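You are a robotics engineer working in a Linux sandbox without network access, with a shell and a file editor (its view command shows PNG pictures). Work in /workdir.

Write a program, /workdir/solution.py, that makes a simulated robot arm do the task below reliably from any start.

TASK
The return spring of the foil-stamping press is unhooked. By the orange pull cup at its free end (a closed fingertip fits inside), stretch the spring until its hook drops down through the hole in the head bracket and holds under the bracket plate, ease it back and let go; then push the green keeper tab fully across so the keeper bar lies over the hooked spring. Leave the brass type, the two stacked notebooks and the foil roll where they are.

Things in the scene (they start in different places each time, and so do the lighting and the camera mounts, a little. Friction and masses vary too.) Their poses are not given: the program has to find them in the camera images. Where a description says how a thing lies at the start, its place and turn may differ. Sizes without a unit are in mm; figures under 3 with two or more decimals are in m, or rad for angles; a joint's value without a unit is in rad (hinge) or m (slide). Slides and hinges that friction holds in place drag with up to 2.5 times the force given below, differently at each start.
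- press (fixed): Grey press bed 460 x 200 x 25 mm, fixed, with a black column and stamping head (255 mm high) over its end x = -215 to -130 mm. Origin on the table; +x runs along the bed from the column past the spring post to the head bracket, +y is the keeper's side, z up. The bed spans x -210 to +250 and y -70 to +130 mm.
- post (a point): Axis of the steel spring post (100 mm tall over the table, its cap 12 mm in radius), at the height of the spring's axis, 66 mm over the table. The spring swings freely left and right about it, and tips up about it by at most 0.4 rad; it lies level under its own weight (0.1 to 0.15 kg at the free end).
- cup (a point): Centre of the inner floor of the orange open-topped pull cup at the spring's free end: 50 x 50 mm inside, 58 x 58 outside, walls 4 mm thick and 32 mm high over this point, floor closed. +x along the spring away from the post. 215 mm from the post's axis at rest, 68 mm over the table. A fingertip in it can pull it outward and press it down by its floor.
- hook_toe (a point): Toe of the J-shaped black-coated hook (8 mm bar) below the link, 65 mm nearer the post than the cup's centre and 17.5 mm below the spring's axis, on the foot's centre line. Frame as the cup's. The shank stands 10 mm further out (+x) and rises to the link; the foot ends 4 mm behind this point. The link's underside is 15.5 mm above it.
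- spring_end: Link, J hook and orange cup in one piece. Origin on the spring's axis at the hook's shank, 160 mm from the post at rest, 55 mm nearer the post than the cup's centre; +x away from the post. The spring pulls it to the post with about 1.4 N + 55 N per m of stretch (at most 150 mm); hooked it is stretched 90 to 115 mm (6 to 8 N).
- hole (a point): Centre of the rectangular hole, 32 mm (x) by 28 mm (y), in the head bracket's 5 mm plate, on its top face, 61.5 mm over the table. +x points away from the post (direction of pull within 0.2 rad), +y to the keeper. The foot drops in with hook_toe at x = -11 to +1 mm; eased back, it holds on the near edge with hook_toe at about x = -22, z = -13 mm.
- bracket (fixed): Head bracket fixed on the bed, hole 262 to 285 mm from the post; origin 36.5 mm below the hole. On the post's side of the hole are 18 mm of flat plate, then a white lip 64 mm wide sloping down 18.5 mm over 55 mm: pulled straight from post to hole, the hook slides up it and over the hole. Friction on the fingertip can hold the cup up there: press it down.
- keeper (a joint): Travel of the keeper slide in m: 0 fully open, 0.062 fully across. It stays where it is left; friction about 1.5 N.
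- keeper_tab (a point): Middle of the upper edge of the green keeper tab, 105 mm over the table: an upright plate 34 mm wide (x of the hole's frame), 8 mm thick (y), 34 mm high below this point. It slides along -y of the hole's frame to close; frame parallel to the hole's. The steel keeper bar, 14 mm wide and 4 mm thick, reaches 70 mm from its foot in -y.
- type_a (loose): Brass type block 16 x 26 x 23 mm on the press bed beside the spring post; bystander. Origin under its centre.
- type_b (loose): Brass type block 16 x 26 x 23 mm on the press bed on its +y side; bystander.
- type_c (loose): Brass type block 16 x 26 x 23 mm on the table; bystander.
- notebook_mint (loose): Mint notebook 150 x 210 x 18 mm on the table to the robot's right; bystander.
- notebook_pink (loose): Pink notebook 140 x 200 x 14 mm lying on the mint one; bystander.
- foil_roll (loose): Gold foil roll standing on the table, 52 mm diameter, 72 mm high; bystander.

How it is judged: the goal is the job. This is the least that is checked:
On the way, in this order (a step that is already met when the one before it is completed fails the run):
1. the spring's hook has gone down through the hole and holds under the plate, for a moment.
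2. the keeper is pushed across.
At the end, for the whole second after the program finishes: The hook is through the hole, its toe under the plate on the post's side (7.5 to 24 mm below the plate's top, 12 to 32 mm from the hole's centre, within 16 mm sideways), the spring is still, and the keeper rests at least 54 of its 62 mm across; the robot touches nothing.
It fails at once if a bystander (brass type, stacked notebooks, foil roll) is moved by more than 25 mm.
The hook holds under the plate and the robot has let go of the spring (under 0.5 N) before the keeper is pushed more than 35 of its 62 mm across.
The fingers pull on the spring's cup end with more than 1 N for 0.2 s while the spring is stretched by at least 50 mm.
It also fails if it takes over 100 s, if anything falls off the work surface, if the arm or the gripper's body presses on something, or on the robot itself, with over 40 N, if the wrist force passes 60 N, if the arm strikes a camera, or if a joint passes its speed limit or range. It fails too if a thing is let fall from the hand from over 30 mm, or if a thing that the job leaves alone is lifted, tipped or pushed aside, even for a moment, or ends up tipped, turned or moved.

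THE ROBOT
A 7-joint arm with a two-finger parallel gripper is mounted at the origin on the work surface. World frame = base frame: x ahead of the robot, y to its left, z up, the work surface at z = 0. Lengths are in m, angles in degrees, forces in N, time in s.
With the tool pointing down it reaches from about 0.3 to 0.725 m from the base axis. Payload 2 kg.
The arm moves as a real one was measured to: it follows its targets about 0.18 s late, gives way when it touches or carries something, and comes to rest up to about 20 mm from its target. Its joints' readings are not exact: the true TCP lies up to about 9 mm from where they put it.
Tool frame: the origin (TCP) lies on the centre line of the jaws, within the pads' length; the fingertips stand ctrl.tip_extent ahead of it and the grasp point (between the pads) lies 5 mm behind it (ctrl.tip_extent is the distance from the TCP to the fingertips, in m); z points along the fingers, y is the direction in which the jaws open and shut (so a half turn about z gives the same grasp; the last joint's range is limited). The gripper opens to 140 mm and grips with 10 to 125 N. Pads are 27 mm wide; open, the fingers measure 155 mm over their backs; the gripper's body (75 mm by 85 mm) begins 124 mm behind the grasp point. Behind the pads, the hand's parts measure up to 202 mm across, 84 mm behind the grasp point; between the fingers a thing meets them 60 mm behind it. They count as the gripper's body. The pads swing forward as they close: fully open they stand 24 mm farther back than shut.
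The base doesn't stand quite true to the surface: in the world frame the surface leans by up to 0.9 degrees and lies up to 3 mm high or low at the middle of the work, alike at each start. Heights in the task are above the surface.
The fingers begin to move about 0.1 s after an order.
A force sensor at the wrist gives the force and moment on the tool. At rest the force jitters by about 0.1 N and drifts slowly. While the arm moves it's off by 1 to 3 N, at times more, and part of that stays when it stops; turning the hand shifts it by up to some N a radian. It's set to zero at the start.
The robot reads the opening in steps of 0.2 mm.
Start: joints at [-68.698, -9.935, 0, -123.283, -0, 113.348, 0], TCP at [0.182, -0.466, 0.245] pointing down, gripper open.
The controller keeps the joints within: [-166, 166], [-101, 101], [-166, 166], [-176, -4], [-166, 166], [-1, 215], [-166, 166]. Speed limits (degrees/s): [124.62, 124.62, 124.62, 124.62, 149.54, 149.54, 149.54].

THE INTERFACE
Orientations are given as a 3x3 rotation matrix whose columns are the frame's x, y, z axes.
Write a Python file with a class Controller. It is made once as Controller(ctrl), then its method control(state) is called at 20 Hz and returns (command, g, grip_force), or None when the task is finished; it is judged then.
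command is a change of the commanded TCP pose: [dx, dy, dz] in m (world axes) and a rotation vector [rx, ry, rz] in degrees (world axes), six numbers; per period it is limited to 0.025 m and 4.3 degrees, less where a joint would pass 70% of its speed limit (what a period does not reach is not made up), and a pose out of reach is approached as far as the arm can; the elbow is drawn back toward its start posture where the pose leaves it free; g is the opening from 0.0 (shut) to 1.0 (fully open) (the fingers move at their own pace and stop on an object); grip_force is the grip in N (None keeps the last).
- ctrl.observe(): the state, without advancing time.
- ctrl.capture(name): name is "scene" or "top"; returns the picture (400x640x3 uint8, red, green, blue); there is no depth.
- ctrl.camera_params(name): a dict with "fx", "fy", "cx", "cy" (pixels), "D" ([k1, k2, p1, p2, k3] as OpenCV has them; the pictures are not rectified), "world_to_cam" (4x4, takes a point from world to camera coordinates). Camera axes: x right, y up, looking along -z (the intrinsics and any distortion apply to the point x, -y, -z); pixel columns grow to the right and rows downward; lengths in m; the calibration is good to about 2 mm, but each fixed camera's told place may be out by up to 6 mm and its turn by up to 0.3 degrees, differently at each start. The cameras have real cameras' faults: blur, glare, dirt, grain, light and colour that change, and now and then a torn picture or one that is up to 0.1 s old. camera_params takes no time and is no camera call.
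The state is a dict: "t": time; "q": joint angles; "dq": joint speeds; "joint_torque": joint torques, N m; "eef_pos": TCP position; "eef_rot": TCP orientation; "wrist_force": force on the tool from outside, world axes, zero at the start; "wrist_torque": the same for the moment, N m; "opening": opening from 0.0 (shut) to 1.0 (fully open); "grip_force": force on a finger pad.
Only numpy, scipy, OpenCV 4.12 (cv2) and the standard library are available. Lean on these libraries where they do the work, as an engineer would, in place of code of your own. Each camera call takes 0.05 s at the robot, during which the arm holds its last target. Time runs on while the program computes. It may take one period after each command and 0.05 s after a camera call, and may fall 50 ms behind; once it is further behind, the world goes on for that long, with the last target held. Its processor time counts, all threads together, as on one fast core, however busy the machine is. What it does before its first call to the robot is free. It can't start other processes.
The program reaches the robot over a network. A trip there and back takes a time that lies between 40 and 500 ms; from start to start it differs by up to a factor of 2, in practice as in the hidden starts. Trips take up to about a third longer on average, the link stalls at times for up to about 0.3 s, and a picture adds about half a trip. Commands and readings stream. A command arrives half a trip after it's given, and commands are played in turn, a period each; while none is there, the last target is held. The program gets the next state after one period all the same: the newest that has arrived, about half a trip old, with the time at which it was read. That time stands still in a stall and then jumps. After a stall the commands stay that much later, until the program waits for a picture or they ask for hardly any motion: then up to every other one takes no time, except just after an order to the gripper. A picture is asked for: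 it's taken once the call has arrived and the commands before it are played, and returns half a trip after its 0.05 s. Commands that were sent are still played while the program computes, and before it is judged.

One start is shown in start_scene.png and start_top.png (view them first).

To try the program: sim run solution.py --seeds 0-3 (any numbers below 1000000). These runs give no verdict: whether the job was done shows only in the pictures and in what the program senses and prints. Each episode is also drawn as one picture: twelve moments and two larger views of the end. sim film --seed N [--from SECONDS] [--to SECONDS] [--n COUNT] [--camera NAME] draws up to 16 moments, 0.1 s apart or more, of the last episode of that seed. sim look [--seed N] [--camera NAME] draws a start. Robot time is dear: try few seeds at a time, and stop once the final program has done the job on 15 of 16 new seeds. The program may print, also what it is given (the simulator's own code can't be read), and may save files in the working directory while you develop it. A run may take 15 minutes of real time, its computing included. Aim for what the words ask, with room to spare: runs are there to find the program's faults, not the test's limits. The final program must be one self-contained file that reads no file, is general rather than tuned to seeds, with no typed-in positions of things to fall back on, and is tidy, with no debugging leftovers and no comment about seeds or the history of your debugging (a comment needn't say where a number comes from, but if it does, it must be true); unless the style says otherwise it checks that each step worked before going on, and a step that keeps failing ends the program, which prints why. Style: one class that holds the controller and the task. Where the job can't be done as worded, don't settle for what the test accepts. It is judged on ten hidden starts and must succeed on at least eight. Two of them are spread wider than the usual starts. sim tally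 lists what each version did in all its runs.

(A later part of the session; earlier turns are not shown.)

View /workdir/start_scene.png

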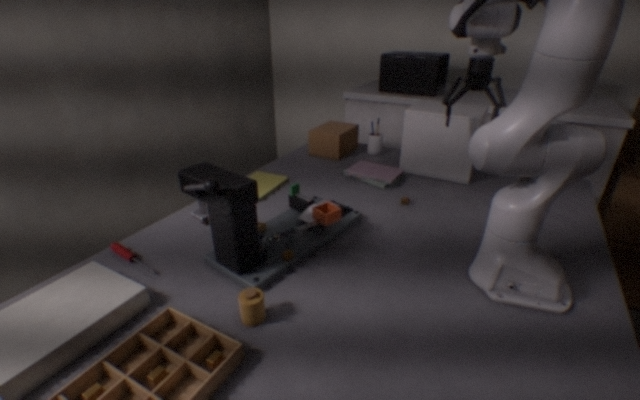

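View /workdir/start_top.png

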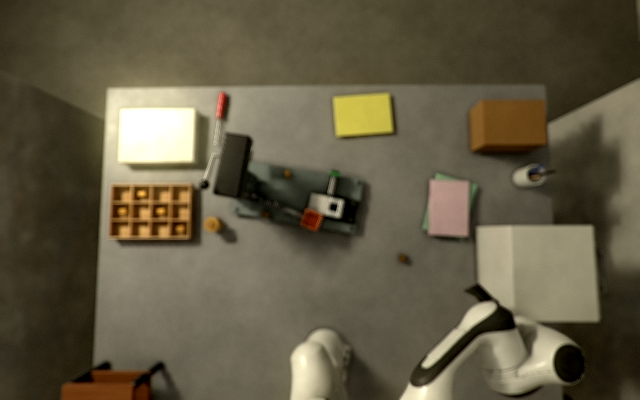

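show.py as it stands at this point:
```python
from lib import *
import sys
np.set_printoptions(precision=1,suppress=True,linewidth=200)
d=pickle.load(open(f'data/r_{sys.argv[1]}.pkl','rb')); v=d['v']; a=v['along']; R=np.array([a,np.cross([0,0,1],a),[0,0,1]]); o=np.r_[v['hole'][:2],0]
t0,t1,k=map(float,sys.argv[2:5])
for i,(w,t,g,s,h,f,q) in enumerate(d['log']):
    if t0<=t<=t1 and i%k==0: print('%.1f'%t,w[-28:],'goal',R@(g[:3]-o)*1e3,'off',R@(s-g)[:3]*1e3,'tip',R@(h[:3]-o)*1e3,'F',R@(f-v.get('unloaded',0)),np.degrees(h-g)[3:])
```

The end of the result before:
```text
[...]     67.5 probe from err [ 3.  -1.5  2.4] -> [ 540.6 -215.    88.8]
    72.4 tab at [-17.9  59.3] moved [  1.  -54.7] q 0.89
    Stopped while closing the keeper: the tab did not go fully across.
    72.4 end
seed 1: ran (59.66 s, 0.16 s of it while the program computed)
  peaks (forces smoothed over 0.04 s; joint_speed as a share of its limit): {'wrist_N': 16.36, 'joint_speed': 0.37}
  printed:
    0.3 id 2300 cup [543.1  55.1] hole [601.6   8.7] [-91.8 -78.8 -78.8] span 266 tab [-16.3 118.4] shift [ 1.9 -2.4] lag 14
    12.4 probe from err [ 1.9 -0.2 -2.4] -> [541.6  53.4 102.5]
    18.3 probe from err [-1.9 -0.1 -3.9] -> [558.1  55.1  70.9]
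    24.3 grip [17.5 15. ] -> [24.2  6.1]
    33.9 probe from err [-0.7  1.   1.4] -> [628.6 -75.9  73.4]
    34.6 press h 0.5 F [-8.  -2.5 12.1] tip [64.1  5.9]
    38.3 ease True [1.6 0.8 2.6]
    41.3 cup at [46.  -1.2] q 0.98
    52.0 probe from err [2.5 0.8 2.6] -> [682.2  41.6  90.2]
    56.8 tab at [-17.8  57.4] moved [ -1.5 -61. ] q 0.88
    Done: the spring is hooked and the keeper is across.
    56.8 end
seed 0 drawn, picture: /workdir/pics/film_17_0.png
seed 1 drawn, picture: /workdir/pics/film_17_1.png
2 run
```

View /workdir/pics/film_17_0.png

```bash
cd /workdir; python3 show.py 24115 5 54 6; python3 show.py 2300 8 25 5
```

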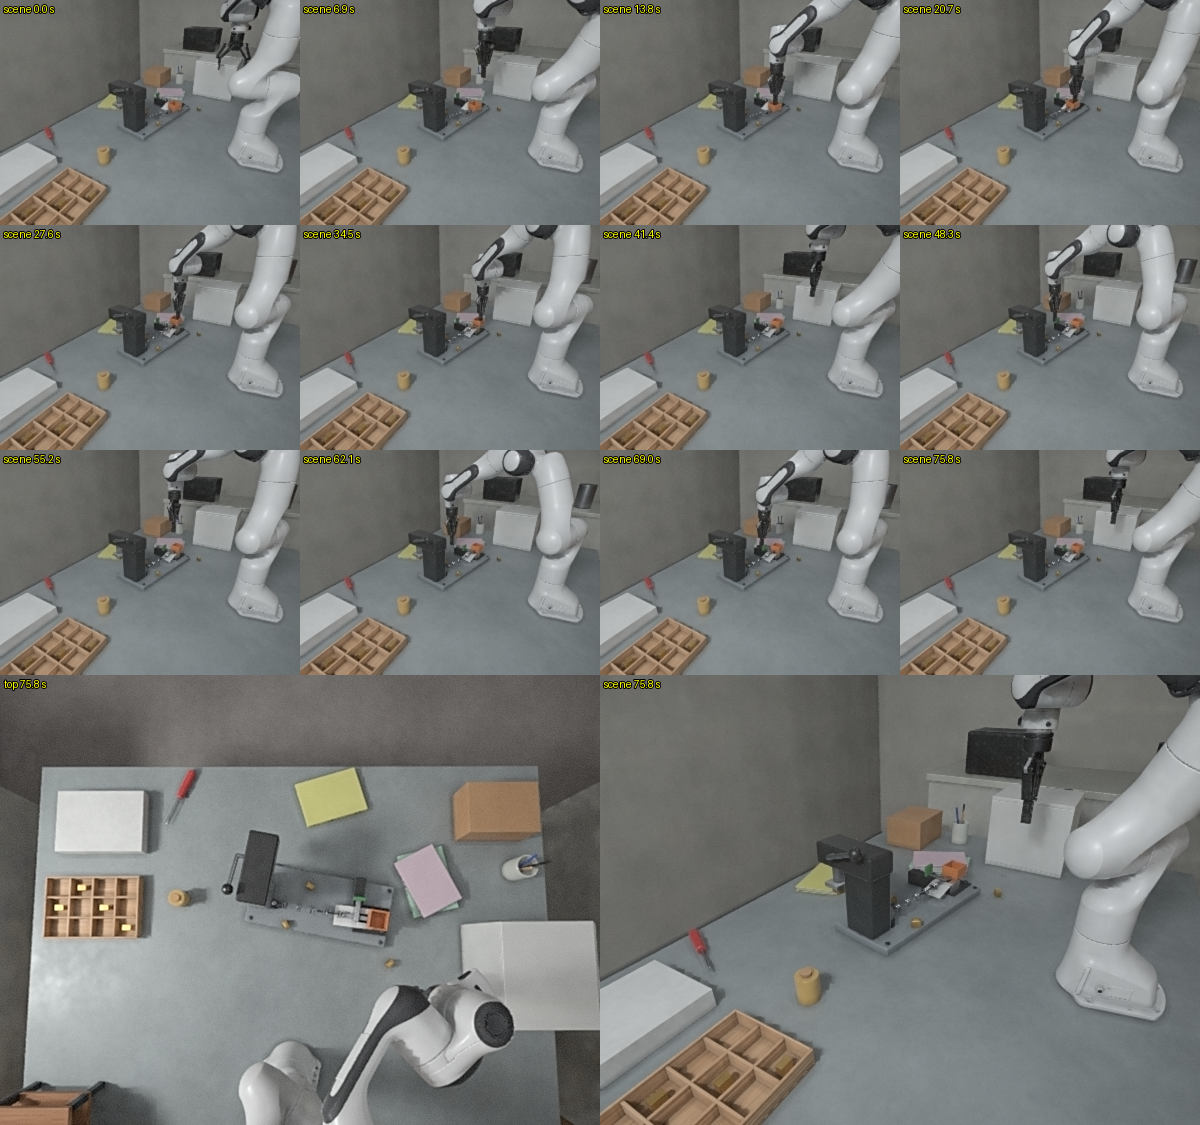

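```text
5.0 enter_cup/move goal [ 235.7 -212.1  293. ] off [-1.8 -1.1 -3.4] tip [ 289.8 -235.   299.1] F [-1.7  4.8  0.2] [-0.6 -0.9 -6.3]
5.4 enter_cup/move goal [ 159.9 -172.3  282.3] off [-3.2 -1.9 -3.6] tip [ 289.8 -235.   299. ] F [-1.7  4.7  0.3] [ -0.6  -0.8 -16.1]
5.7 enter_cup/move goal [  71.  -125.5  269.7] off [-4.5 -2.9 -3.3] tip [ 277.  -224.7  294.2] F [-2.2  5.6  0.4] [ -0.3  -0.  -25.7]
5.9 enter_cup/move goal [ -8.5 -83.7 258.5] off [-6.6 -2.6 -2.5] tip [ 247.  -208.8  287.7] F [-0.8  4.   0.9] [  0.    0.9 -32.1]
6.2 enter_cup/move goal [-58.4 -57.4 251.4] off [-9.5 -1.8 -1.8] tip [ 160.9 -165.8  279. ] F [-0.9  2.3  0.7] [  0.5   1.8 -28.6]
6.5 enter_cup/move goal [-68.5 -52.1 248.3] off [-12.   -0.7  -2. ] tip [  90.5 -134.5  271.5] F [-1.2  2.1  0.1] [  0.5   2.  -21.6]
6.8 enter_cup/move goal [-68.5 -52.1 224.4] off [-13.6   0.8  -2.4] tip [ -2.7 -91.8 259.3] F [-0.4  1.  -0. ] [ 0.1  1.5 -9.7]
7.1 enter_cup/move goal [-68.5 -52.1 182. ] off [-14.2   3.2  -2.9] tip [-63.3 -65.8 252.4] F [-1.3  0.2  0.6] [-0.4  0.9 -1.3]
7.5 enter_cup/move goal [-68.5 -52.1 139.6] off [-12.8   4.9  -3. ] tip [-80.5 -56.7 246.3] F [-0.   0.1  0.5] [-0.1  0.6  1.2]
7.7 enter_cup/move goal [-68.5 -52.1 115.7] off [-10.6   5.   -4.2] tip [-81.8 -51.9 231.6] F [ 0.1 -0.2  1.1] [0.4 0.1 1.4]
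8.1 enter_cup/settle/hold goal [-68.5 -52.1 114. ] off [-7.7  4.2 -5.6] tip [-84.2 -49.  177.7] F [-0.3 -0.5  0.3] [ 0.9 -0.1  1.8]
8.3 enter_cup/settle/hold goal [-68.5 -52.1 114. ] off [-4.8  3.  -7.6] tip [-83.  -48.3 141.5] F [ 0.4 -0.   0.3] [ 0.9 -0.1  1.7]
8.7 enter_cup/settle goal [-68.5 -52.1 114. ] off [-1.9  2.  -7.9] tip [-80.6 -48.9 112.2] F [ 0.6 -0.  -0.3] [1.  0.2 1.5]
8.9 enter_cup/settle goal [-68.5 -52.1 114. ] off [ 0.9  1.2 -6.7] tip [-78.1 -49.2 109.5] F [ 0.1 -0.1  0.6] [1.  0.2 1.4]
9.2 enter_cup/settle goal [-68.5 -52.1 114. ] off [ 3.   0.5 -5.4] tip [-75.  -50.  108.7] F [ 0.1 -0.1  0.4] [0.8 0.2 1.1]
9.5 enter_cup/settle goal [-68.5 -52.1 114. ] off [ 4.3  0.1 -3.8] tip [-72.1 -51.2 108. ] F [0.1 0.4 0.1] [0.7 0.2 0.9]
9.9 enter_cup/settle goal [-68.5 -52.1 114. ] off [ 4.7 -0.  -2.4] tip [-68.9 -51.7 108.2] F [0.2 0.1 0.5] [0.5 0.2 0.7]
10.1 enter_cup/settle goal [-68.5 -52.1 114. ] off [ 4.5 -0.1 -0.9] tip [-67.  -52.  108.3] F [-0.2  0.1  0.5] [0.4 0.2 0.5]
10.5 enter_cup/settle goal [-68.5 -52.1 114. ] off [ 3.9 -0.1  0.6] tip [-65.7 -52.2 108.4] F [-0.1  0.3  0.5] [0.3 0.2 0.4]
10.8 enter_cup/settle goal [-68.5 -52.1 114. ] off [ 3.  -0.1  2.1] tip [-65.3 -52.3 108.5] F [0.1 0.1 0.5] [0.3 0.2 0.3]
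11.1 enter_cup/settle goal [-68.5 -52.1 114. ] off [ 2.2 -0.1  3.5] tip [-65.6 -52.  108.9] F [-0.1  0.2  0.2] [0.2 0.2 0.2]
11.4 enter_cup/settle goal [-68.5 -52.1 114. ] off [ 1.6 -0.2  4.5] tip [-66.1 -51.2 110.3] F [ 0.2 -0.3  0.1] [0.1 0.  0.2]
11.7 enter_cup/probe/probe goal [-68.5 -52.1 112.2] off [ 1.1 -0.5  5.1] tip [-66.7 -50.4 111.7] F [0.  0.1 0.4] [ 0.  -0.1  0.1]
12.0 enter_cup/probe/probe goal [-68.5 -52.1 106.8] off [ 0.7 -1.1  5.1] tip [-67.4 -49.6 113.1] F [0.1 0.5 0. ] [-0.  -0.3  0.1]
12.3 enter_cup/probe/probe goal [-68.5 -52.1 101.4] off [ 0.5 -1.9  5.1] tip [-67.8 -49.1 114. ] F [-0.  0.  0.] [-0.1 -0.4  0.1]
12.5 enter_cup/probe/probe goal [-68.5 -52.1  96. ] off [ 0.4 -2.6  5.1] tip [-68.1 -48.9 114.3] F [-0.2  0.1  0.4] [-0.1 -0.5  0.1]
12.9 enter_cup/probe/probe goal [-68.5 -52.1  90.6] off [ 0.4 -3.1  5.1] tip [-68.8 -52.2 111.7] F [0.  0.2 0.3] [-0.1 -0.1  0. ]
13.2 enter_cup/probe/probe goal [-68.5 -52.1  85.2] off [ 0.6 -2.6  5.1] tip [-69.2 -55.  108.4] F [0.  0.5 0.4] [-0.1  0.1 -0. ]
13.4 enter_cup/probe/probe goal [-68.5 -52.1  79.8] off [ 0.8 -1.6  5.1] tip [-69.4 -56.2 104. ] F [-0.2 -0.4  0.6] [-0.1  0.  -0. ]
13.7 enter_cup/probe/probe goal [-68.5 -52.1  74.4] off [ 1.  -0.4  5.1] tip [-69.3 -56.7  99.4] F [0.1 0.3 0.3] [-0.1  0.1 -0. ]
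14.1 enter_cup/probe/probe goal [-68.5 -52.1  69. ] off [1.2 0.8 5.1] tip [-69.1 -56.2  92.7] F [-0.5 -0.1  0.4] [-0.1  0.1 -0. ]
14.4 enter_cup/probe/probe goal [-68.5 -52.1  63.6] off [1.4 1.7 5.1] tip [-68.8 -55.2  87.2] F [-0.   0.1  0.4] [-0.1  0.  -0. ]
14.7 enter_cup/probe/probe goal [-68.5 -52.1  58.2] off [1.4 2.3 5.1] tip [-68.6 -54.   81.9] F [0.1 0.1 0.1] [-0.1  0.  -0. ]
15.0 enter_cup/probe/probe goal [-68.5 -52.1  52.8] off [1.4 2.6 5.1] tip [-68.4 -52.7  76.2] F [-0.1  0.   0.3] [-0.  0. -0.]
15.3 enter_cup/probe/probe goal [-68.5 -52.1  47.4] off [1.4 2.6 5.1] tip [-68.2 -51.8  71. ] F [0.2 0.1 0.3] [-0.  0. -0.]
15.5 enter_cup/probe/probe goal [-68.5 -52.1  42. ] off [1.3 2.3 5.1] tip [-67.8 -49.5  68.8] F [ 0.3 -0.2  2.8] [-0.1 -0.3 -0. ]
15.9 hook_spring/line_up/move goal [-68.5 -52.1  45. ] off [1.  1.1 2.8] tip [-67.2 -46.3  67.5] F [-0.1 -0.2  5.9] [-0.1 -0.7 -0. ]
16.1 hook_spring/line_up/move goal [-68.5 -52.1  57.2] off [ 0.6 -0.8  0.1] tip [-66.7 -44.3  66.7] F [-0.2 -0.3  8. ] [-0.2 -1.   0. ]
16.4 hook_spring/line_up/move goal [-68.5 -52.1  69.4] off [ 0.1 -2.8 -2.1] tip [-66.3 -42.5  65.7] F [ 0.3 -0.8 10.6] [-0.2 -1.3  0. ]
16.7 hook_spring/line_up/hold goal [-68.5 -52.1  73.4] off [-0.5 -5.5 -4.6] tip [-66.2 -41.9  65.5] F [ 0.1 -0.3 11. ] [-0.3 -1.4  0. ]
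17.1 hook_spring/line_up/hold goal [-68.5 -52.1  73.4] off [-1.1 -8.4 -4.8] tip [-65.9 -40.9  67.3] F [ 0.4 -0.   7. ] [-0.3 -1.6  0. ]
17.4 ok_spring/line_up/carry/move goal [-65.4 -52.5  73.4] off [ -1.4 -11.3  -4.7] tip [-66.2 -42.6  68.8] F [0.6 0.2 2.6] [-0.3 -1.4  0. ]
17.6 ok_spring/line_up/carry/move goal [-55.6 -53.7  73.4] off [ -0.6 -13.8  -3.5] tip [-66.8 -44.7  68.6] F [0.6 0.1 2.5] [-0.2 -1.2  0. ]
18.0 ok_spring/line_up/carry/move goal [-44.7 -55.   73.4] off [  0.7 -15.8  -2.3] tip [-67.4 -47.3  68.7] F [-0.   0.2  3.1] [-0.2 -1.  -0. ]
18.3 ok_spring/line_up/carry/move goal [-39.  -55.6  73.4] off [  1.7 -16.9  -1. ] tip [-67.  -50.2  68.7] F [-1.5  0.7  2.6] [-0.1 -0.8 -0.1]
18.6 hook_spring/line_up/hold goal [-38.9 -55.6  73.4] off [  2.8 -17.2   0. ] tip [-59.9 -53.8  68.9] F [-1.8  0.3  2.6] [-0.  -0.5 -1.1]
18.9 ok_spring/line_up/carry/move goal [-38.8 -54.8  73.4] off [  4.6 -16.8   1.2] tip [-49.9 -57.5  69. ] F [-1.5  0.7  1.6] [-0.  -0.3 -1.7]
19.2 ok_spring/line_up/carry/move goal [-38.2 -48.5  73.4] off [  6.  -15.6   2.4] tip [-43.3 -60.2  69. ] F [-1.8  0.9  1.2] [-0.  -0.1 -3.2]
19.4 ok_spring/line_up/carry/move goal [-37.  -37.3  73.4] off [  7.1 -14.1   3.6] tip [-42.9 -61.   69.2] F [-2.   0.8  0.6] [-0.  -0.  -5.8]
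19.7 ok_spring/line_up/carry/move goal [-35.5 -23.6  73.4] off [  8.  -12.4   4.5] tip [-41.8 -61.7  69.3] F [-2.2  0.8  0.7] [ 0.   0.  -8.8]
20.0 ok_spring/line_up/carry/move goal [-34.1 -10.4  73.4] off [ 8.8 -9.5  5.4] tip [-40.7 -60.   71. ] F [-1.8  0.3 -0.2] [ -0.   -0.1 -10.1]
20.3 ok_spring/line_up/carry/move goal [-33.   -0.6  73.4] off [ 9.6 -6.5  5.5] tip [-38.4 -51.2  74.2] F [-1.2  0.2 -1.2] [-0.1 -0.3 -9.6]
20.7 ok_spring/line_up/carry/move goal [-32.5   3.7  73.4] off [ 9.9 -3.6  5.2] tip [-34.1 -35.1  74.6] F [-1.3  0.1 -1.6] [-0.2 -0.2 -6.9]
21.0 k_spring/line_up/settle/hold goal [-32.5   3.8  73.4] off [ 9.3 -1.   4.8] tip [-30.3 -19.8  75.1] F [-0.9 -0.  -1.4] [-0.2 -0.1 -3.8]
21.2 k_spring/line_up/settle/hold goal [-32.5   3.8  73.4] off [8.3 1.6 4.3] tip [-28.9  -9.1  74.7] F [-0.9 -0.  -0.8] [-0.2 -0.  -1.7]
21.6 hook_spring/line_up/settle goal [-32.5   3.8  73.4] off [7.1 3.3 4.2] tip [-28.1  -0.3  73.5] F [-1.1 -0.7 -1.6] [-0.2  0.1 -0.3]
21.9 hook_spring/line_up/settle goal [-32.5   3.8  73.4] off [6.  3.9 4.2] tip [-28.6   2.2  73.1] F [-1.  -0.5 -1.1] [-0.2  0.2 -0.1]
22.1 hook_spring/line_up/settle goal [-32.5   3.8  73.4] off [5.2 4.  4.3] tip [-29.5   4.3  72.9] F [-0.8 -1.1 -1.1] [-0.2  0.2  0.1]
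24.4 hook_spring/carry/move goal [-32.    3.7  73.5] off [5.1 3.6 4.4] tip [-31.6   6.9  72.9] F [-0.5 -1.  -1. ] [-0.2  0.2  0.4]
24.6 hook_spring/carry/move goal [-27.8   3.4  74.2] off [5.3 2.9 4.5] tip [-31.6   6.9  72.9] F [-0.4 -0.9 -0.9] [-0.2  0.2  0.4]
24.9 hook_spring/carry/move goal [-19.7   2.9  75.6] off [5.9 2.1 4.7] tip [-31.6   6.9  72.9] F [-0.5 -1.  -0.9] [-0.2  0.2  0.4]
25.2 hook_spring/carry/move goal [-8.3  2.1 77.6] off [6.9 1.2 4.8] tip [-31.6   6.9  72.9] F [-0.4 -0.9 -0.9] [-0.2  0.2  0.4]
25.5 hook_spring/carry/move goal [ 5.6  1.2 80. ] off [8.8 0.3 5.1] tip [-29.1   6.6  73.2] F [-0.7 -0.9 -1.1] [-0.2  0.2  0.4]
25.8 hook_spring/carry/move goal [21.1  0.1 82.7] off [10.8 -0.3  5.4] tip [-22.2   5.4  74.1] F [-1.5 -0.9 -1. ] [-0.2  0.2  0.4]
26.1 hook_spring/carry/move goal [37.  -1.  85.5] off [12.8 -0.6  5.6] tip [-8.9  3.5 76.5] F [-1.7 -0.3 -1.3] [-0.2  0.3  0.3]
26.4 hook_spring/carry/move goal [52.3 -2.  88.2] off [15.5 -0.9  6.1] tip [ 3.9  1.5 79.1] F [-2.5 -0.5 -1.5] [-0.2  0.3  0.3]
26.7 hook_spring/carry/move goal [65.9 -3.  90.5] off [17.9 -0.9  6.3] tip [16.8 -0.3 81.5] F [-3.6 -0.8 -1.6] [-0.2  0.4  0.4]
26.9 hook_spring/carry/move goal [76.8 -3.7 92.4] off [20.5 -0.9  6.5] tip [24.8 -0.7 85. ] F [-6.1 -0.6 -0.2] [0.  0.4 0.4]
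27.2 hook_spring/carry/move goal [84.2 -4.2 93.7] off [23.2 -1.1  6.1] tip [36.9 -1.  90.4] F [-8.7 -0.3  1.1] [0.5 0.3 0.4]
27.6 hook_spring/carry/move goal [87.7 -4.5 94.3] off [26.4 -1.8  5.1] tip [54.9 -1.6 95.1] F [-8.1 -0.6  2.4] [0.8 0.1 0.3]
27.9 hook_spring/settle/hold goal [88.  -4.5 94.4] off [28.4 -2.   4.2] tip [73.  -3.4 95. ] F [-7.  -0.6  0.4] [0.8 0.2 0.1]
28.3 hook_spring/settle/hold goal [88.  -4.5 94.4] off [29.5 -1.9  4.2] tip [82.4 -5.8 91.6] F [-6.9 -0.8 -2.4] [0.9 0.5 0.1]
28.4 hook_spring/settle goal [88.  -4.5 94.4] off [29.8 -1.6  4.8] tip [86.4 -6.5 90.2] F [-7.  -0.5 -2. ] [0.9 0.6 0. ]
28.8 hook_spring/settle goal [88.  -4.5 94.4] off [29.5 -1.1  5.7] tip [90.3 -7.  89.6] F [-7.5 -0.2 -2.1] [ 0.9  0.6 -0. ]
29.1 hook_spring/settle goal [88.  -4.5 94.4] off [28.6 -0.3  7. ] tip [91.6 -7.7 89.3] F [-7.5 -0.2 -2. ] [ 1.   0.7 -0.1]
29.4 hook_spring/settle goal [88.  -4.5 94.4] off [27.6  0.6  8.4] tip [91.9 -7.4 89.6] F [-7.4 -0.4 -2.1] [ 1.   0.6 -0.2]
29.8 hook_spring/settle goal [88.  -4.5 94.4] off [26.6  1.3  9.6] tip [91.5 -6.9 89.8] F [-7.6 -0.4 -2.2] [ 1.   0.6 -0.1]
30.0 hook_spring/settle goal [88.  -4.5 94.4] off [25.9  1.7 10.6] tip [90.8 -5.9 90.3] F [-7.5 -0.5 -2.3] [ 1.   0.5 -0. ]
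30.3 ss_cup/press_cup/probe/probe goal [88.  -4.5 93.6] off [25.3  1.9 11.3] tip [89.7 -4.4 90.9] F [-7.2 -0.4 -2.1] [0.9 0.4 0.1]
30.6 ss_cup/press_cup/probe/probe goal [88.  -4.5 88.8] off [25.   1.7 11.3] tip [88.8 -3.4 91.4] F [-7.2 -0.3 -2.2] [0.9 0.3 0.3]
30.9 ss_cup/press_cup/probe/probe goal [88.  -4.5 84. ] off [25.   1.2 11.3] tip [87.8 -2.2 91.8] F [-6.9 -0.7 -1.8] [0.9 0.3 0.4]
31.2 ss_cup/press_cup/probe/probe goal [88.  -4.5 79.2] off [25.1  0.5 11.3] tip [87.3 -1.7 92. ] F [-7.  -0.4 -2. ] [0.9 0.2 0.5]
31.6 ss_cup/press_cup/probe/probe goal [88.  -4.5 74.4] off [25.3 -0.3 11.3] tip [86.9 -1.6 92. ] F [-7.  -0.5 -2.1] [1.  0.2 0.5]
31.8 ss_cup/press_cup/probe/probe goal [88.  -4.5 69.6] off [25.7 -1.  11.3] tip [86.5 -2.  90.6] F [-7.1 -0.2 -1.8] [1.  0.4 0.5]
32.1 ss_cup/press_cup/probe/probe goal [88.  -4.5 64.8] off [26.1 -1.1 11.3] tip [85.6 -4.4 86.1] F [-6.9 -0.6 -1.7] [1.3 0.8 0.5]
32.4 ss_cup/press_cup/probe/probe goal [88.  -4.5 60. ] off [26.7 -1.  11.3] tip [85.6 -5.4 82.7] F [-7.1 -0.3 -1.7] [1.3 0.8 0.5]
32.7 ss_cup/press_cup/probe/probe goal [88.  -4.5 55.2] off [27.3 -0.6 11.3] tip [86.1 -6.3 77.2] F [-7.1 -0.2 -1.4] [1.1 0.8 0.5]
33.1 ss_cup/press_cup/probe/probe goal [88.  -4.5 50.4] off [27.7 -0.  11.3] tip [86.6 -6.5 72.2] F [-7.1 -0.5 -1.3] [1.  0.7 0.6]
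33.3 ss_cup/press_cup/probe/probe goal [88.  -4.5 45.6] off [27.9  0.5 11.3] tip [87.7 -5.9 70.2] F [-7.3 -0.2  0.2] [0.8 0.5 0.6]
33.6 ss_cup/press_cup/probe/probe goal [88.  -4.5 40.8] off [27.8  0.6 11.3] tip [88.9 -4.4 69.2] F [-7.5 -0.8  3.4] [0.5 0.2 0.7]
33.9 ss_cup/press_cup/probe/probe goal [88.  -4.5 36. ] off [27.4  0.4 11.3] tip [89.8 -3.  69.2] F [-7.6 -1.4  6.8] [ 0.3 -0.   0.7]
34.2 ing/press_cup/press_cup/hold goal [88.  -4.5 36. ] off [26.8 -0.2 11.3] tip [90.4 -1.7 69. ] F [-7.9 -2.2 10. ] [ 0.  -0.2  0.6]
34.6 ing/press_cup/press_cup/hold goal [88.  -4.5 36. ] off [26.3 -0.9 11.3] tip [90.9 -0.6 68.6] F [-8.3 -2.7 12.6] [-0.2 -0.4  0.5]
34.9 ing/ease_back/ease_back/move goal [87.3 -4.5 36.5] off [25.1 -2.1 11.3] tip [91.4  0.3 68.4] F [-8.8 -3.1 15.9] [-0.4 -0.6  0.4]
35.1 ing/ease_back/ease_back/move goal [83.9 -4.5 39.3] off [22.6 -3.4 11.3] tip [91.4  0.4 68.4] F [-8.6 -2.9 15.9] [-0.4 -0.6  0.3]
35.4 ing/ease_back/ease_back/move goal [78.3 -4.5 43.9] off [19.2 -4.5 11.3] tip [91.4  0.4 68.3] F [-8.4 -3.  16.1] [-0.4 -0.6  0.2]
35.7 ing/ease_back/ease_back/move goal [71.3 -4.5 49.7] off [14.9 -5.8 11.3] tip [91.4  0.4 68.3] F [-7.9 -3.  16.4] [-0.5 -0.6  0.2]
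36.0 ing/ease_back/ease_back/move goal [64.3 -4.5 55.5] off [ 9.8 -7.1 11.3] tip [91.1  0.5 68.2] F [-4.9 -1.9 13.6] [-0.8 -0.6  0.1]
36.3 ing/ease_back/ease_back/move goal [58.3 -4.5 60.4] off [ 4.6 -8.5 11.3] tip [87.8  1.1 68.2] F [-4.5 -0.8 10.2] [-0.9 -0.7  0.1]
36.6 ing/ease_back/ease_back/move goal [54.5 -4.5 63.5] off [ 0.9 -9.9 11.3] tip [74.6  0.  68.5] F [-4.6 -0.7  6.6] [-0.7 -0.6  0.1]
36.9 ing/ease_back/ease_back/move goal [53.5 -4.5 64.7] off [ -1.3 -10.9  10.8] tip [72.  -1.7 68.1] F [0.  1.  1.8] [-1.2 -0.4  0.1]
37.3 ing/ease_back/ease_back/move goal [53.5 -4.5 73.2] off [ -3.9 -10.9   8.6] tip [66.7 -6.2 67.5] F [ 1.8 -0.7  0.6] [-1.3 -0.1  0. ]
37.5 e_back/ease_back/settle/hold goal [53.5 -4.5 74.4] off [ -5.8 -10.2   7.3] tip [59.2 -7.4 68.8] F [ 1.4 -0.7  0.2] [-1.3 -0.1  0.1]
37.8 e_back/ease_back/settle/hold goal [53.5 -4.5 74.4] off [-6.7 -9.3  7.1] tip [55.9 -8.1 70.7] F [ 1.3 -1.   0.4] [-1.4 -0.2  0.1]
38.1 heck_hooked/stand_aside/move goal [53.5 -4.5 75.4] off [-7.1 -8.5  7.1] tip [54.8 -6.2 74.8] F [ 1.3 -0.8  0.1] [-1.5 -0.6  0.2]
38.5 heck_hooked/stand_aside/move goal [53.5 -4.5 89.5] off [-7.3 -8.2  6.5] tip [53.3 -5.4 76.9] F [ 1.2 -0.4  0.2] [-1.6 -0.7  0.3]
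38.7 heck_hooked/stand_aside/move goal [ 53.5  -4.5 114.9] off [-7.1 -8.   6. ] tip [52.7 -5.6 76.8] F [ 1.  -0.6  0.1] [-1.6 -0.6  0.3]
39.1 heck_hooked/stand_aside/move goal [ 53.5  -4.5 141.2] off [-6.8 -7.6  6. ] tip [52.  -6.4 76.6] F [ 0.9 -0.7 -0. ] [-1.5 -0.5  0.3]
39.3 heck_hooked/stand_aside/move goal [ 53.5  -4.5 157.8] off [-6.3 -6.7  7.6] tip [51.4 -8.7 83.3] F [ 1.2 -0.5 -0.8] [-1.4 -0.2  0.3]
39.6 heck_hooked/stand_aside/move goal [ 58.  -14.1 164.9] off [-5.9 -5.5 10.3] tip [ 52.1  -9.  105.6] F [ 1.1 -0.8  0.4] [-1.4  0.   0.2]
39.9 heck_hooked/stand_aside/move goal [ 88.7 -79.  198. ] off [-5.5 -4.3 13. ] tip [ 52.4  -8.7 132.8] F [ 1.2 -0.5  0.1] [-1.4  0.1 -0.2]
40.2 heck_hooked/stand_aside/move goal [ 124.7 -155.3  236.8] off [-5.3 -3.3 13.9] tip [ 52.5  -7.5 157.5] F [ 1.3 -0.9  0.5] [-1.3  0.1 -0.6]
40.5 heck_hooked/stand_aside/hold goal [ 137.  -181.1  250. ] off [-4.6 -3.7 14.1] tip [ 56.7 -13.2 166.5] F [-0.1  0.5 -0.3] [-1.   0.4 -1.4]
41.8 close_keeper/move goal [ 134.  -174.8  248.8] off [-3.9 -4.5 14.5] tip [ 134.8 -178.   265.2] F [ 0.9 -0.9  0.3] [ 0.6 -0.5 -1.6]
42.1 close_keeper/move goal [ 111.3 -127.1  239.6] off [-3.6 -4.7 11.8] tip [ 134.8 -178.   265.2] F [ 0.8 -0.8  0.2] [ 0.6 -0.5 -1.6]
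42.4 close_keeper/move goal [ 72.8 -46.1 224. ] off [-3.1 -5.4  9.1] tip [ 134.8 -178.   265.2] F [ 1.  -0.8  0.2] [ 0.6 -0.4 -1.6]
42.7 close_keeper/move goal [ 29.9  44.1 206.7] off [-2.5 -5.9  6.9] tip [ 130.8 -174.6  264.5] F [ 1.8 -0.9  0.7] [ 0.4 -0.1 -0.8]
43.0 close_keeper/move goal [ -4.4 116.4 192.8] off [-2.  -3.2  4.2] tip [ 100.3 -129.3  249.4] F [ 1.3 -1.5  0.5] [0.  0.5 0.4]
43.3 close_keeper/move goal [-20.  149.1 186.5] off [-0.8 -0.3  1.5] tip [ 59.3 -45.4 231.1] F [ 2.2 -1.   1.1] [-0.5  0.6  0.7]
43.6 close_keeper/move goal [-20.3 149.8 168. ] off [ 1.   2.7 -1. ] tip [ 15.6  40.2 212. ] F [ 1.1 -0.3  0.1] [0.1 0.4 0.8]
43.9 close_keeper/move goal [-20.3 149.8 128.5] off [ 3.   5.8 -2.7] tip [-13.1 108.1 195.4] F [1.4 0.6 0.6] [ 0.5 -0.2  0.8]
44.2 close_keeper/settle/hold goal [-20.3 149.8 121.4] off [ 4.1  6.6 -2.5] tip [-24.9 149.8 181.8] F [0.5 0.1 0.4] [ 0.7 -0.8  0.8]
44.5 close_keeper/settle/hold goal [-20.3 149.8 121.4] off [ 4.8  6.3 -2.9] tip [-21.9 149.7 167.1] F [ 0.8 -1.2  0.9] [1.1 0.1 0.5]
44.8 close_keeper/settle goal [-20.3 149.8 121.4] off [ 4.9  5.5 -5.1] tip [-20.1 154.1 133. ] F [ 1.3 -0.9 -1. ] [1.2 0.4 0.3]
45.1 close_keeper/move goal [-20.3 149.8 109.3] off [ 4.7  4.3 -4.2] tip [-18.7 154.6 114.9] F [ 1.5 -0.9  0.6] [1.1 0.9 0.3]
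45.4 close_keeper/move goal [-20.3 149.8  89.7] off [ 4.1  3.  -2.5] tip [-17.6 154.7 114.8] F [ 1.4 -1.   0.4] [0.9 0.9 0.3]
45.7 close_keeper/settle/hold goal [-20.3 149.8  86.4] off [ 3.4  1.8 -2. ] tip [-17.  155.3 114.8] F [ 1.3 -1.1  0.4] [0.7 0.9 0.3]
45.9 close_keeper/settle/hold goal [-20.3 149.8  86.4] off [ 2.4  0.2 -2.3] tip [-16.7 155.6 110.9] F [ 1.4 -0.6  0.8] [0.5 0.7 0.3]
46.3 close_keeper/probe/probe goal [-20.3 148.6  86.4] off [ 1.6 -0.6 -2.9] tip [-17.6 152.   87.1] F [ 1.4 -0.9 -0.2] [0.3 0.6 0.3]
46.6 close_keeper/probe/probe goal [-20.2 141.1  86.4] off [ 0.9 -0.6 -2.3] tip [-17.8 151.7  83.8] F [ 1.5 -0.7  0.3] [0.1 0.6 0.3]
46.9 close_keeper/probe/probe goal [-20.1 133.6  86.4] off [ 0.3 -0.6 -1.4] tip [-18.2 151.8  82.1] F [ 1.  -0.8  0.5] [-0.   0.5  0.3]
47.1 close_keeper/probe/probe goal [-20.1 126.1  86.4] off [-0.1 -0.6 -0.5] tip [-18.5 151.5  80.9] F [ 0.9 -0.8  0.6] [-0.1  0.5  0.3]
47.5 close_keeper/probe/probe goal [-20.  118.6  86.4] off [-0.6 -0.7  1.6] tip [-18.  145.3  78.3] F [ 1.5 -0.7  0.1] [-0.2  0.5  0.2]
47.8 close_keeper/probe/probe goal [-19.9 111.1  86.4] off [-1.2 -0.7  3.5] tip [-18.1 138.7  79.9] F [ 1.2 -0.9  0.3] [-0.4  0.5  0.1]
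48.1 close_keeper/probe/probe goal [-19.9 103.6  86.4] off [-1.8 -0.7  5. ] tip [-17.9 130.7  81.1] F [ 1.1  0.5 -1.7] [-0.5  0.4  0. ]
48.4 close_keeper/probe/probe goal [-19.8  96.1  86.4] off [-2.4 -0.7  6.4] tip [-17.9 127.9  81.4] F [ 1.3  1.9 -2.2] [-0.7 -0.2  0. ]
48.7 close_keeper/probe/probe goal [-19.7  88.6  86.4] off [-3.  -0.7  7.6] tip [-17.9 120.5  82.6] F [ 1.2  1.8 -2.1] [-0.8 -0.2 -0.1]
49.0 close_keeper/probe/probe goal [-19.7  81.1  86.4] off [-3.5 -0.7  8.3] tip [-17.9 112.7  84.5] F [ 1.4  2.  -1.7] [-0.9 -0.2 -0.2]
49.3 close_keeper/probe/probe goal [-19.6  73.6  86.4] off [-4.1 -0.7  8.6] tip [-17.9 105.3  85.8] F [ 1.   1.8 -1.5] [-0.9 -0.1 -0.3]
49.6 close_keeper/probe/probe goal [-19.5  66.1  86.4] off [-4.6 -0.7  8.6] tip [-18.  99.  87.] F [ 1.6  1.6 -1.9] [-0.9 -0.1 -0.5]
49.8 close_keeper/probe/probe goal [-19.4  58.6  86.4] off [-5.  -0.7  8.3] tip [-18.2  92.   87.9] F [ 1.8  1.6 -2. ] [-0.8 -0.  -0.7]
50.2 close_keeper/probe/probe goal [-19.4  51.1  86.4] off [-5.4 -0.7  7.8] tip [-18.3  82.2  88.5] F [ 1.6  1.5 -1.7] [-0.8  0.  -0.9]
50.5 close_keeper/probe/probe goal [-19.3  43.6  86.4] off [-5.7 -0.7  7.2] tip [-18.3  76.2  88.8] F [ 2.   2.8 -2.9] [-0.8 -0.1 -1.1]
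50.7 close_keeper/probe/probe goal [-19.2  36.1  86.4] off [-6.  -0.7  6.6] tip [-18.4  76.1  88.9] F [ 2.2  4.7 -3.1] [-0.9 -0.7 -1.2]
51.1 close_keeper/hold goal [-19.2  32.3  86.4] off [-6.3 -0.7  5.9] tip [-18.5  76.   89.2] F [ 2.6  8.  -4.4] [-1.  -1.8 -1. ]
51.4 close_keeper/hold goal [-19.2  32.3  86.4] off [-6.5 -0.7  5.2] tip [-18.6  76.   89.3] F [ 2.4 10.2 -5.2] [-1.  -2.4 -0.9]
51.7 close_keeper/move goal [-19.1  40.1  86.7] off [-6.8 -0.7  4.4] tip [-18.7  76.   89.5] F [ 2.7 13.4 -6.2] [-1.1 -3.2 -0.7]
52.0 close_keeper/move goal [-19.   64.2  87.9] off [-7.  -0.7  3.5] tip [-18.8  76.1  89.6] F [ 2.9 14.  -6.4] [-1.1 -3.5 -0.6]
52.3 close_keeper/move goal [-18.9  88.3  89. ] off [-7.2 -0.7  2.7] tip [-18.9  76.1  89.6] F [ 3.1 13.7 -6.5] [-1.1 -3.5 -0.5]
52.6 lose_keeper/stand_aside/move goal [-18.8  96.   89.7] off [-7.3 -1.1  2.2] tip [-18.8  76.5  89.7] F [ 2.3  8.7 -4.8] [-1.1 -3.5 -0.5]
52.9 lose_keeper/stand_aside/move goal [-18.8  96.  103.2] off [-7.3 -1.   1.9] tip [-18.8  76.6  89.3] F [ 2.3  1.8 -1.7] [-0.6 -2.  -0.5]
53.2 lose_keeper/stand_aside/move goal [-18.8  96.  129.3] off [-7.  -0.3  1.5] tip [-20.9  88.4  91.5] F [ 1.1 -0.3  0.2] [-0.  -0.2 -0. ]
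53.5 lose_keeper/stand_aside/move goal [-18.8  96.  152.7] off [-6.5  0.4  1.3] tip [-20.6  94.7  90.2] F [ 1.4 -0.9  0.1] [0.1 0.2 0.1]
53.8 lose_keeper/stand_aside/move goal [-18.4  95.3 160.2] off [-6.1  0.5  2. ] tip [-19.9  97.8 103. ] F [ 1.5 -1.  -0.1] [0.3 0.7 0. ]
8.1 enter_cup/move goal [-56.9 -48.3 114. ] off [3.7 5.2 0. ] tip [-55.6 -44.3 189.7] F [0.  0.1 0.2] [1.  0.2 0.5]
8.4 enter_cup/settle/hold goal [-56.9 -48.3 114. ] off [3.3 4.2 0.2] tip [-54.7 -43.4 149.2] F [0.2 0.  0.5] [0.9 0.3 0.4]
8.6 enter_cup/settle/hold goal [-56.9 -48.3 114. ] off [2.8 3.1 0.2] tip [-54.8 -43.8 122.4] F [-0.3  0.2 -0.5] [0.8 0.5 0.3]
8.8 enter_cup/settle goal [-56.9 -48.3 114. ] off [2.4 2.2 0.3] tip [-55.2 -44.7 113.7] F [ 0.2  0.  -0.3] [0.7 0.6 0.2]
9.1 enter_cup/settle goal [-56.9 -48.3 114. ] off [2.1 1.3 0.4] tip [-55.6 -44.5 113.5] F [ 0.1 -0.  -0. ] [0.6 0.6 0.2]
9.4 enter_cup/settle goal [-56.9 -48.3 114. ] off [1.9 0.5 0.6] tip [-56.  -44.4 113.2] F [ 0.2 -0.1  0.1] [0.5 0.6 0.2]
9.6 enter_cup/settle goal [-56.9 -48.3 114. ] off [ 1.7 -0.4  0.8] tip [-56.3 -44.5 112.5] F [0.  0.1 0.2] [0.4 0.6 0.2]
9.8 enter_cup/settle goal [-56.9 -48.3 114. ] off [ 1.6 -1.2  1.3] tip [-56.5 -44.8 111.7] F [ 0.1 -0.2  0.3] [0.3 0.6 0.2]
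10.1 enter_cup/settle goal [-56.9 -48.3 114. ] off [ 1.5 -2.   1.9] tip [-56.6 -45.  111. ] F [ 0.3 -0.1  0. ] [0.2 0.5 0.1]
10.4 enter_cup/settle goal [-56.9 -48.3 114. ] off [ 1.4 -2.7  2.6] tip [-56.4 -45.7 111.1] F [0.3 0.1 0. ] [0.1 0.5 0.1]
10.6 enter_cup/probe/probe goal [-56.9 -48.3 113.1] off [ 1.3 -3.2  3.1] tip [-56.3 -46.5 111.6] F [ 0.1  0.3 -0. ] [0.  0.4 0.1]
10.8 enter_cup/probe/probe goal [-56.9 -48.3 108.6] off [ 1.2 -3.5  3.1] tip [-56.2 -47.2 112.2] F [ 0.1  0.2 -0. ] [-0.1  0.4  0.1]
11.1 enter_cup/probe/probe goal [-56.9 -48.3 104.1] off [ 1.  -3.6  3.1] tip [-55.9 -48.1 113.1] F [ 0.1  0.4 -0.3] [-0.2  0.3  0.1]
11.3 enter_cup/probe/probe goal [-56.9 -48.3  99.6] off [ 0.8 -3.6  3.1] tip [-55.9 -48.3 113.2] F [ 0.3  0.3 -0. ] [-0.2  0.2  0.1]
11.6 enter_cup/probe/probe goal [-56.9 -48.3  95.1] off [ 0.6 -3.5  3.1] tip [-56.  -49.6 109.3] F [ 0.1 -0.  -0.1] [-0.2  0.1  0.1]
11.8 enter_cup/probe/probe goal [-56.9 -48.3  90.6] off [ 0.4 -3.   3.1] tip [-56.1 -50.9 105.8] F [ 0.4 -0.2  0.2] [-0.2 -0.   0.1]
12.1 enter_cup/probe/probe goal [-56.9 -48.3  86.1] off [ 0.2 -2.3  3.1] tip [-56.  -51.4 103.1] F [ 0.4 -0.2  2. ] [-0.3 -0.2  0. ]
12.3 enter_cup/probe/probe goal [-56.9 -48.3  81.6] off [-0.1 -1.7  3.1] tip [-55.6 -50.5 102.8] F [ 0.6 -0.2  3.2] [-0.3 -0.4  0. ]
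12.6 enter_cup/move goal [-56.9 -48.3  92.1] off [-0.4 -1.4  1.2] tip [-55.1 -49.4 102.1] F [ 0.4 -0.5  5.4] [-0.2 -0.7 -0. ]
12.9 enter_cup/move goal [-56.9 -48.3 109.9] off [-0.9 -1.3 -1. ] tip [-54.7 -48.3 101.4] F [ 0.6 -0.6  6.9] [-0.2 -1.  -0. ]
13.1 enter_cup/move goal [-56.6 -47.1 114. ] off [-1.4 -1.5 -3.3] tip [-54.2 -47.1 100.9] F [ 0.9 -0.4  8.5] [-0.2 -1.2 -0.1]
13.4 enter_cup/move goal [-54.7 -38.9 114. ] off [-2.  -1.8 -4. ] tip [-54.1 -46.2 102.3] F [ 1.1 -0.4  5.2] [-0.2 -1.3 -0.1]
13.6 enter_cup/settle/hold goal [-54.4 -37.6 114. ] off [-2.6 -2.5 -4.1] tip [-54.6 -45.  104.4] F [0.3 0.2 0.2] [-0.2 -1.5  0. ]
13.8 enter_cup/settle/hold goal [-54.4 -37.6 114. ] off [-2.8 -2.9 -2.5] tip [-56.3 -44.4 104.8] F [-0.1 -0.  -0.6] [-0.2 -1.6  0.2]
14.1 enter_cup/settle/hold goal [-54.4 -37.6 114. ] off [-2.8 -2.9 -1. ] tip [-54.9 -40.3 108.7] F [0.1 0.1 0.2] [-0.3 -1.7  0.1]
14.4 enter_cup/settle goal [-54.4 -37.6 114. ] off [-2.8 -2.7  0.2] tip [-54.9 -39.3 108.1] F [ 0.  -0.3  0. ] [-0.3 -1.5  0.1]
14.6 enter_cup/settle goal [-54.4 -37.6 114. ] off [-2.7 -2.3  1.5] tip [-54.9 -39.7 109.1] F [-0.2 -0.  -0.2] [-0.3 -1.3  0.1]
14.9 enter_cup/probe/probe goal [-54.4 -37.6 111.3] off [-2.6 -1.8  1.9] tip [-54.5 -39.6 110.8] F [-0.   0.   0.1] [-0.4 -1.1  0.1]
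15.1 enter_cup/probe/probe goal [-54.4 -37.6 106.8] off [-2.6 -1.4  1.9] tip [-54.2 -39.6 112.3] F [ 0.4 -0.3  0.2] [-0.4 -1.   0. ]
15.3 enter_cup/probe/probe goal [-54.4 -37.6 102.3] off [-2.7 -1.   1.9] tip [-53.8 -39.2 113.5] F [ 0.3  0.1 -0.1] [-0.4 -0.8  0. ]
15.6 enter_cup/probe/probe goal [-54.4 -37.6  97.8] off [-2.9 -0.8  1.9] tip [-53.6 -39.4 111.5] F [ 0.3 -0.2 -0.3] [-0.4 -0.6 -0. ]
15.9 enter_cup/probe/probe goal [-54.4 -37.6  93.3] off [-3.1 -0.1  1.9] tip [-53.6 -41.  106.2] F [ 0.1 -0.3 -0.1] [-0.5 -0.1 -0. ]
16.1 enter_cup/probe/probe goal [-54.4 -37.6  88.8] off [-3.3  0.7  1.9] tip [-53.6 -42.  102.6] F [ 0.6 -0.3  0. ] [-0.5  0.3 -0. ]
16.4 enter_cup/probe/probe goal [-54.4 -37.6  84.3] off [-3.4  1.9  1.9] tip [-53.7 -43.1  98.8] F [ 0.2  0.  -0. ] [-0.6  0.6 -0.1]
16.6 enter_cup/probe/probe goal [-54.4 -37.6  79.8] off [-3.6  3.3  1.9] tip [-53.8 -44.2  95.8] F [ 0.  0. -0.] [-0.6  0.9 -0. ]
16.8 enter_cup/probe/probe goal [-54.4 -37.6  75.3] off [-3.7  4.8  1.9] tip [-53.9 -44.6  90.9] F [ 0.1  0.1 -0.2] [-0.6  1.2 -0. ]
17.1 enter_cup/probe/probe goal [-54.4 -37.6  70.8] off [-3.8  6.3  1.9] tip [-54.  -43.5  86.9] F [ 0.2 -0.1 -0.1] [-0.6  1.2 -0.1]
17.4 enter_cup/probe/probe goal [-54.4 -37.6  66.3] off [-3.8  7.3  1.9] tip [-54.3 -41.5  81.3] F [ 0.4  0.1 -0.5] [-0.5  1.1 -0.1]
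17.6 enter_cup/probe/probe goal [-54.4 -37.6  61.8] off [-3.9  7.9  1.9] tip [-54.4 -39.7  77.1] F [-0.1 -0.  -0.2] [-0.4  1.  -0.1]
17.9 enter_cup/probe/probe goal [-54.4 -37.6  57.3] off [-3.8  8.1  1.9] tip [-54.6 -38.1  73. ] F [-0.1  0.4  0.1] [-0.4  0.8 -0.2]
18.1 enter_cup/probe/probe goal [-54.4 -37.6  52.8] off [-3.8  7.9  1.9] tip [-54.2 -35.4  71.7] F [ 0.3 -0.   2.2] [-0.3  0.5 -0.2]
18.4 hook_spring/line_up/move goal [-54.4 -37.6  50.9] off [-3.9  7.1  1.2] tip [-53.8 -33.1  70.7] F [ 0.5 -0.3  4.6] [-0.2  0.1 -0.2]
18.6 hook_spring/line_up/move goal [-54.4 -37.6  58.6] off [-4.1  5.7 -0.8] tip [-53.5 -30.9  70.1] F [ 0.4 -0.4  6. ] [-0.2 -0.2 -0.3]
18.8 hook_spring/line_up/move goal [-54.4 -37.6  69.4] off [-4.4  3.9 -3.1] tip [-53.2 -28.6  69.3] F [ 0.5 -0.5  8. ] [-0.1 -0.5 -0.3]
19.1 hook_spring/line_up/move goal [-54.4 -37.6  75.7] off [-4.7  1.7 -5.3] tip [-53.  -27.4  69.1] F [ 1.  -0.3  8.6] [-0.1 -0.7 -0.3]
19.4 hook_spring/line_up/hold goal [-54.4 -37.6  75.9] off [-5.  -0.6 -6.7] tip [-53.  -27.2  69.5] F [ 1.  -0.3  7.4] [-0.1 -0.8 -0.3]
19.6 ok_spring/line_up/carry/move goal [-54.3 -37.6  75.9] off [-5.3 -2.8 -6.7] tip [-52.9 -26.6  70.9] F [ 1.  -0.4  4. ] [-0.1 -0.9 -0.4]
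19.9 ok_spring/line_up/carry/move goal [-50.1 -38.   75.9] off [-5.  -5.2 -6.4] tip [-52.9 -26.5  71.1] F [ 1.  -0.4  3.3] [-0.1 -0.9 -0.4]
20.1 ok_spring/line_up/carry/move goal [-41.5 -38.8  75.9] off [-4.1 -7.7 -5.4] tip [-52.9 -26.6  71. ] F [ 1.1 -0.4  3.6] [-0.  -0.9 -0.4]
20.3 ok_spring/line_up/carry/move goal [-32.2 -39.7  75.9] off [-3.  -9.8 -4.5] tip [-53.  -27.4  70.9] F [ 0.6 -0.1  3.5] [-0.  -0.9 -0.4]
20.6 ok_spring/line_up/carry/move goal [-25.9 -40.3  75.9] off [ -2.3 -12.   -3.4] tip [-52.6 -29.7  71.1] F [-1.1  0.2  3.5] [ 0.1 -0.8 -0.8]
20.9 hook_spring/line_up/hold goal [-24.8 -40.4  75.9] off [ -2.  -13.6  -2.3] tip [-45.4 -32.7  71.1] F [-1.3  0.1  2.6] [ 0.1 -0.7 -0.9]
21.1 hook_spring/line_up/hold goal [-24.8 -40.4  75.9] off [ -1.9 -14.6  -1.3] tip [-36.5 -35.5  71.1] F [-2.   0.4  2.6] [ 0.2 -0.6 -0.8]
21.4 ok_spring/line_up/carry/move goal [-24.7 -38.8  75.9] off [ -1.6 -15.2  -0.2] tip [-29.7 -38.2  71.2] F [-1.4  0.3  2.1] [ 0.1 -0.5 -1.1]
21.6 ok_spring/line_up/carry/move goal [-24.4 -32.7  75.9] off [ -0.8 -15.4   0.9] tip [-28.5 -39.5  71.3] F [-1.3  0.4  1.9] [ 0.1 -0.5 -2.5]
21.9 ok_spring/line_up/carry/move goal [-23.9 -23.   75.9] off [  0.  -15.2   1.8] tip [-28.2 -41.2  71.6] F [-1.1  0.4  1.5] [ 0.1 -0.3 -4.7]
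22.1 ok_spring/line_up/carry/move goal [-23.3 -11.5  75.9] off [  0.7 -14.7   2.8] tip [-27.6 -41.8  71.6] F [-1.3  0.5  1. ] [ 0.1 -0.3 -6.9]
22.4 ok_spring/line_up/carry/move goal [-22.7  -0.2  75.9] off [  1.4 -13.6   3.7] tip [-27.3 -41.8  72.2] F [-1.2  0.2 -0.1] [ 0.1 -0.2 -8. ]
22.6 ok_spring/line_up/carry/move goal [-22.2   8.8  75.9] off [  1.8 -11.4   4.1] tip [-25.1 -36.9  76.2] F [-1.5 -0.2 -1.1] [ 0.1 -0.2 -7.6]
22.8 ok_spring/line_up/carry/move goal [-21.9  14.1  75.9] off [ 1.9 -9.   3.9] tip [-23.7 -28.6  76.7] F [-1.2  0.3 -0.4] [ 0.1 -0.2 -6.8]
23.1 k_spring/line_up/settle/hold goal [-21.9  15.   75.9] off [ 1.7 -6.8  3.5] tip [-21.6 -15.1  78.2] F [-1.5 -0.1 -0.7] [ 0.1 -0.1 -4.3]
23.4 k_spring/line_up/settle/hold goal [-21.9  15.   75.9] off [ 1.3 -4.6  2.9] tip [-20.4  -3.3  78.6] F [-0.6 -0.6  0.2] [ 0.1 -0.1 -2.2]
23.6 k_spring/line_up/settle/hold goal [-21.9  15.   75.9] off [ 0.9 -2.8  2.3] tip [-19.8   5.4  78.3] F [-0.7 -0.1  0.2] [ 0.1 -0.1 -1.1]
23.9 hook_spring/line_up/settle goal [-21.9  15.   75.9] off [ 0.4 -1.3  1.9] tip [-19.8   9.   77.4] F [-0.6 -0.1 -0. ] [ 0.2 -0.1 -1. ]
24.0 hook_spring/line_up/settle goal [-21.9  15.   75.9] off [ 0.  -0.4  1.7] tip [-19.8  10.5  77.1] F [-0.9 -0.  -0.2] [ 0.2 -0.1 -1. ]
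```

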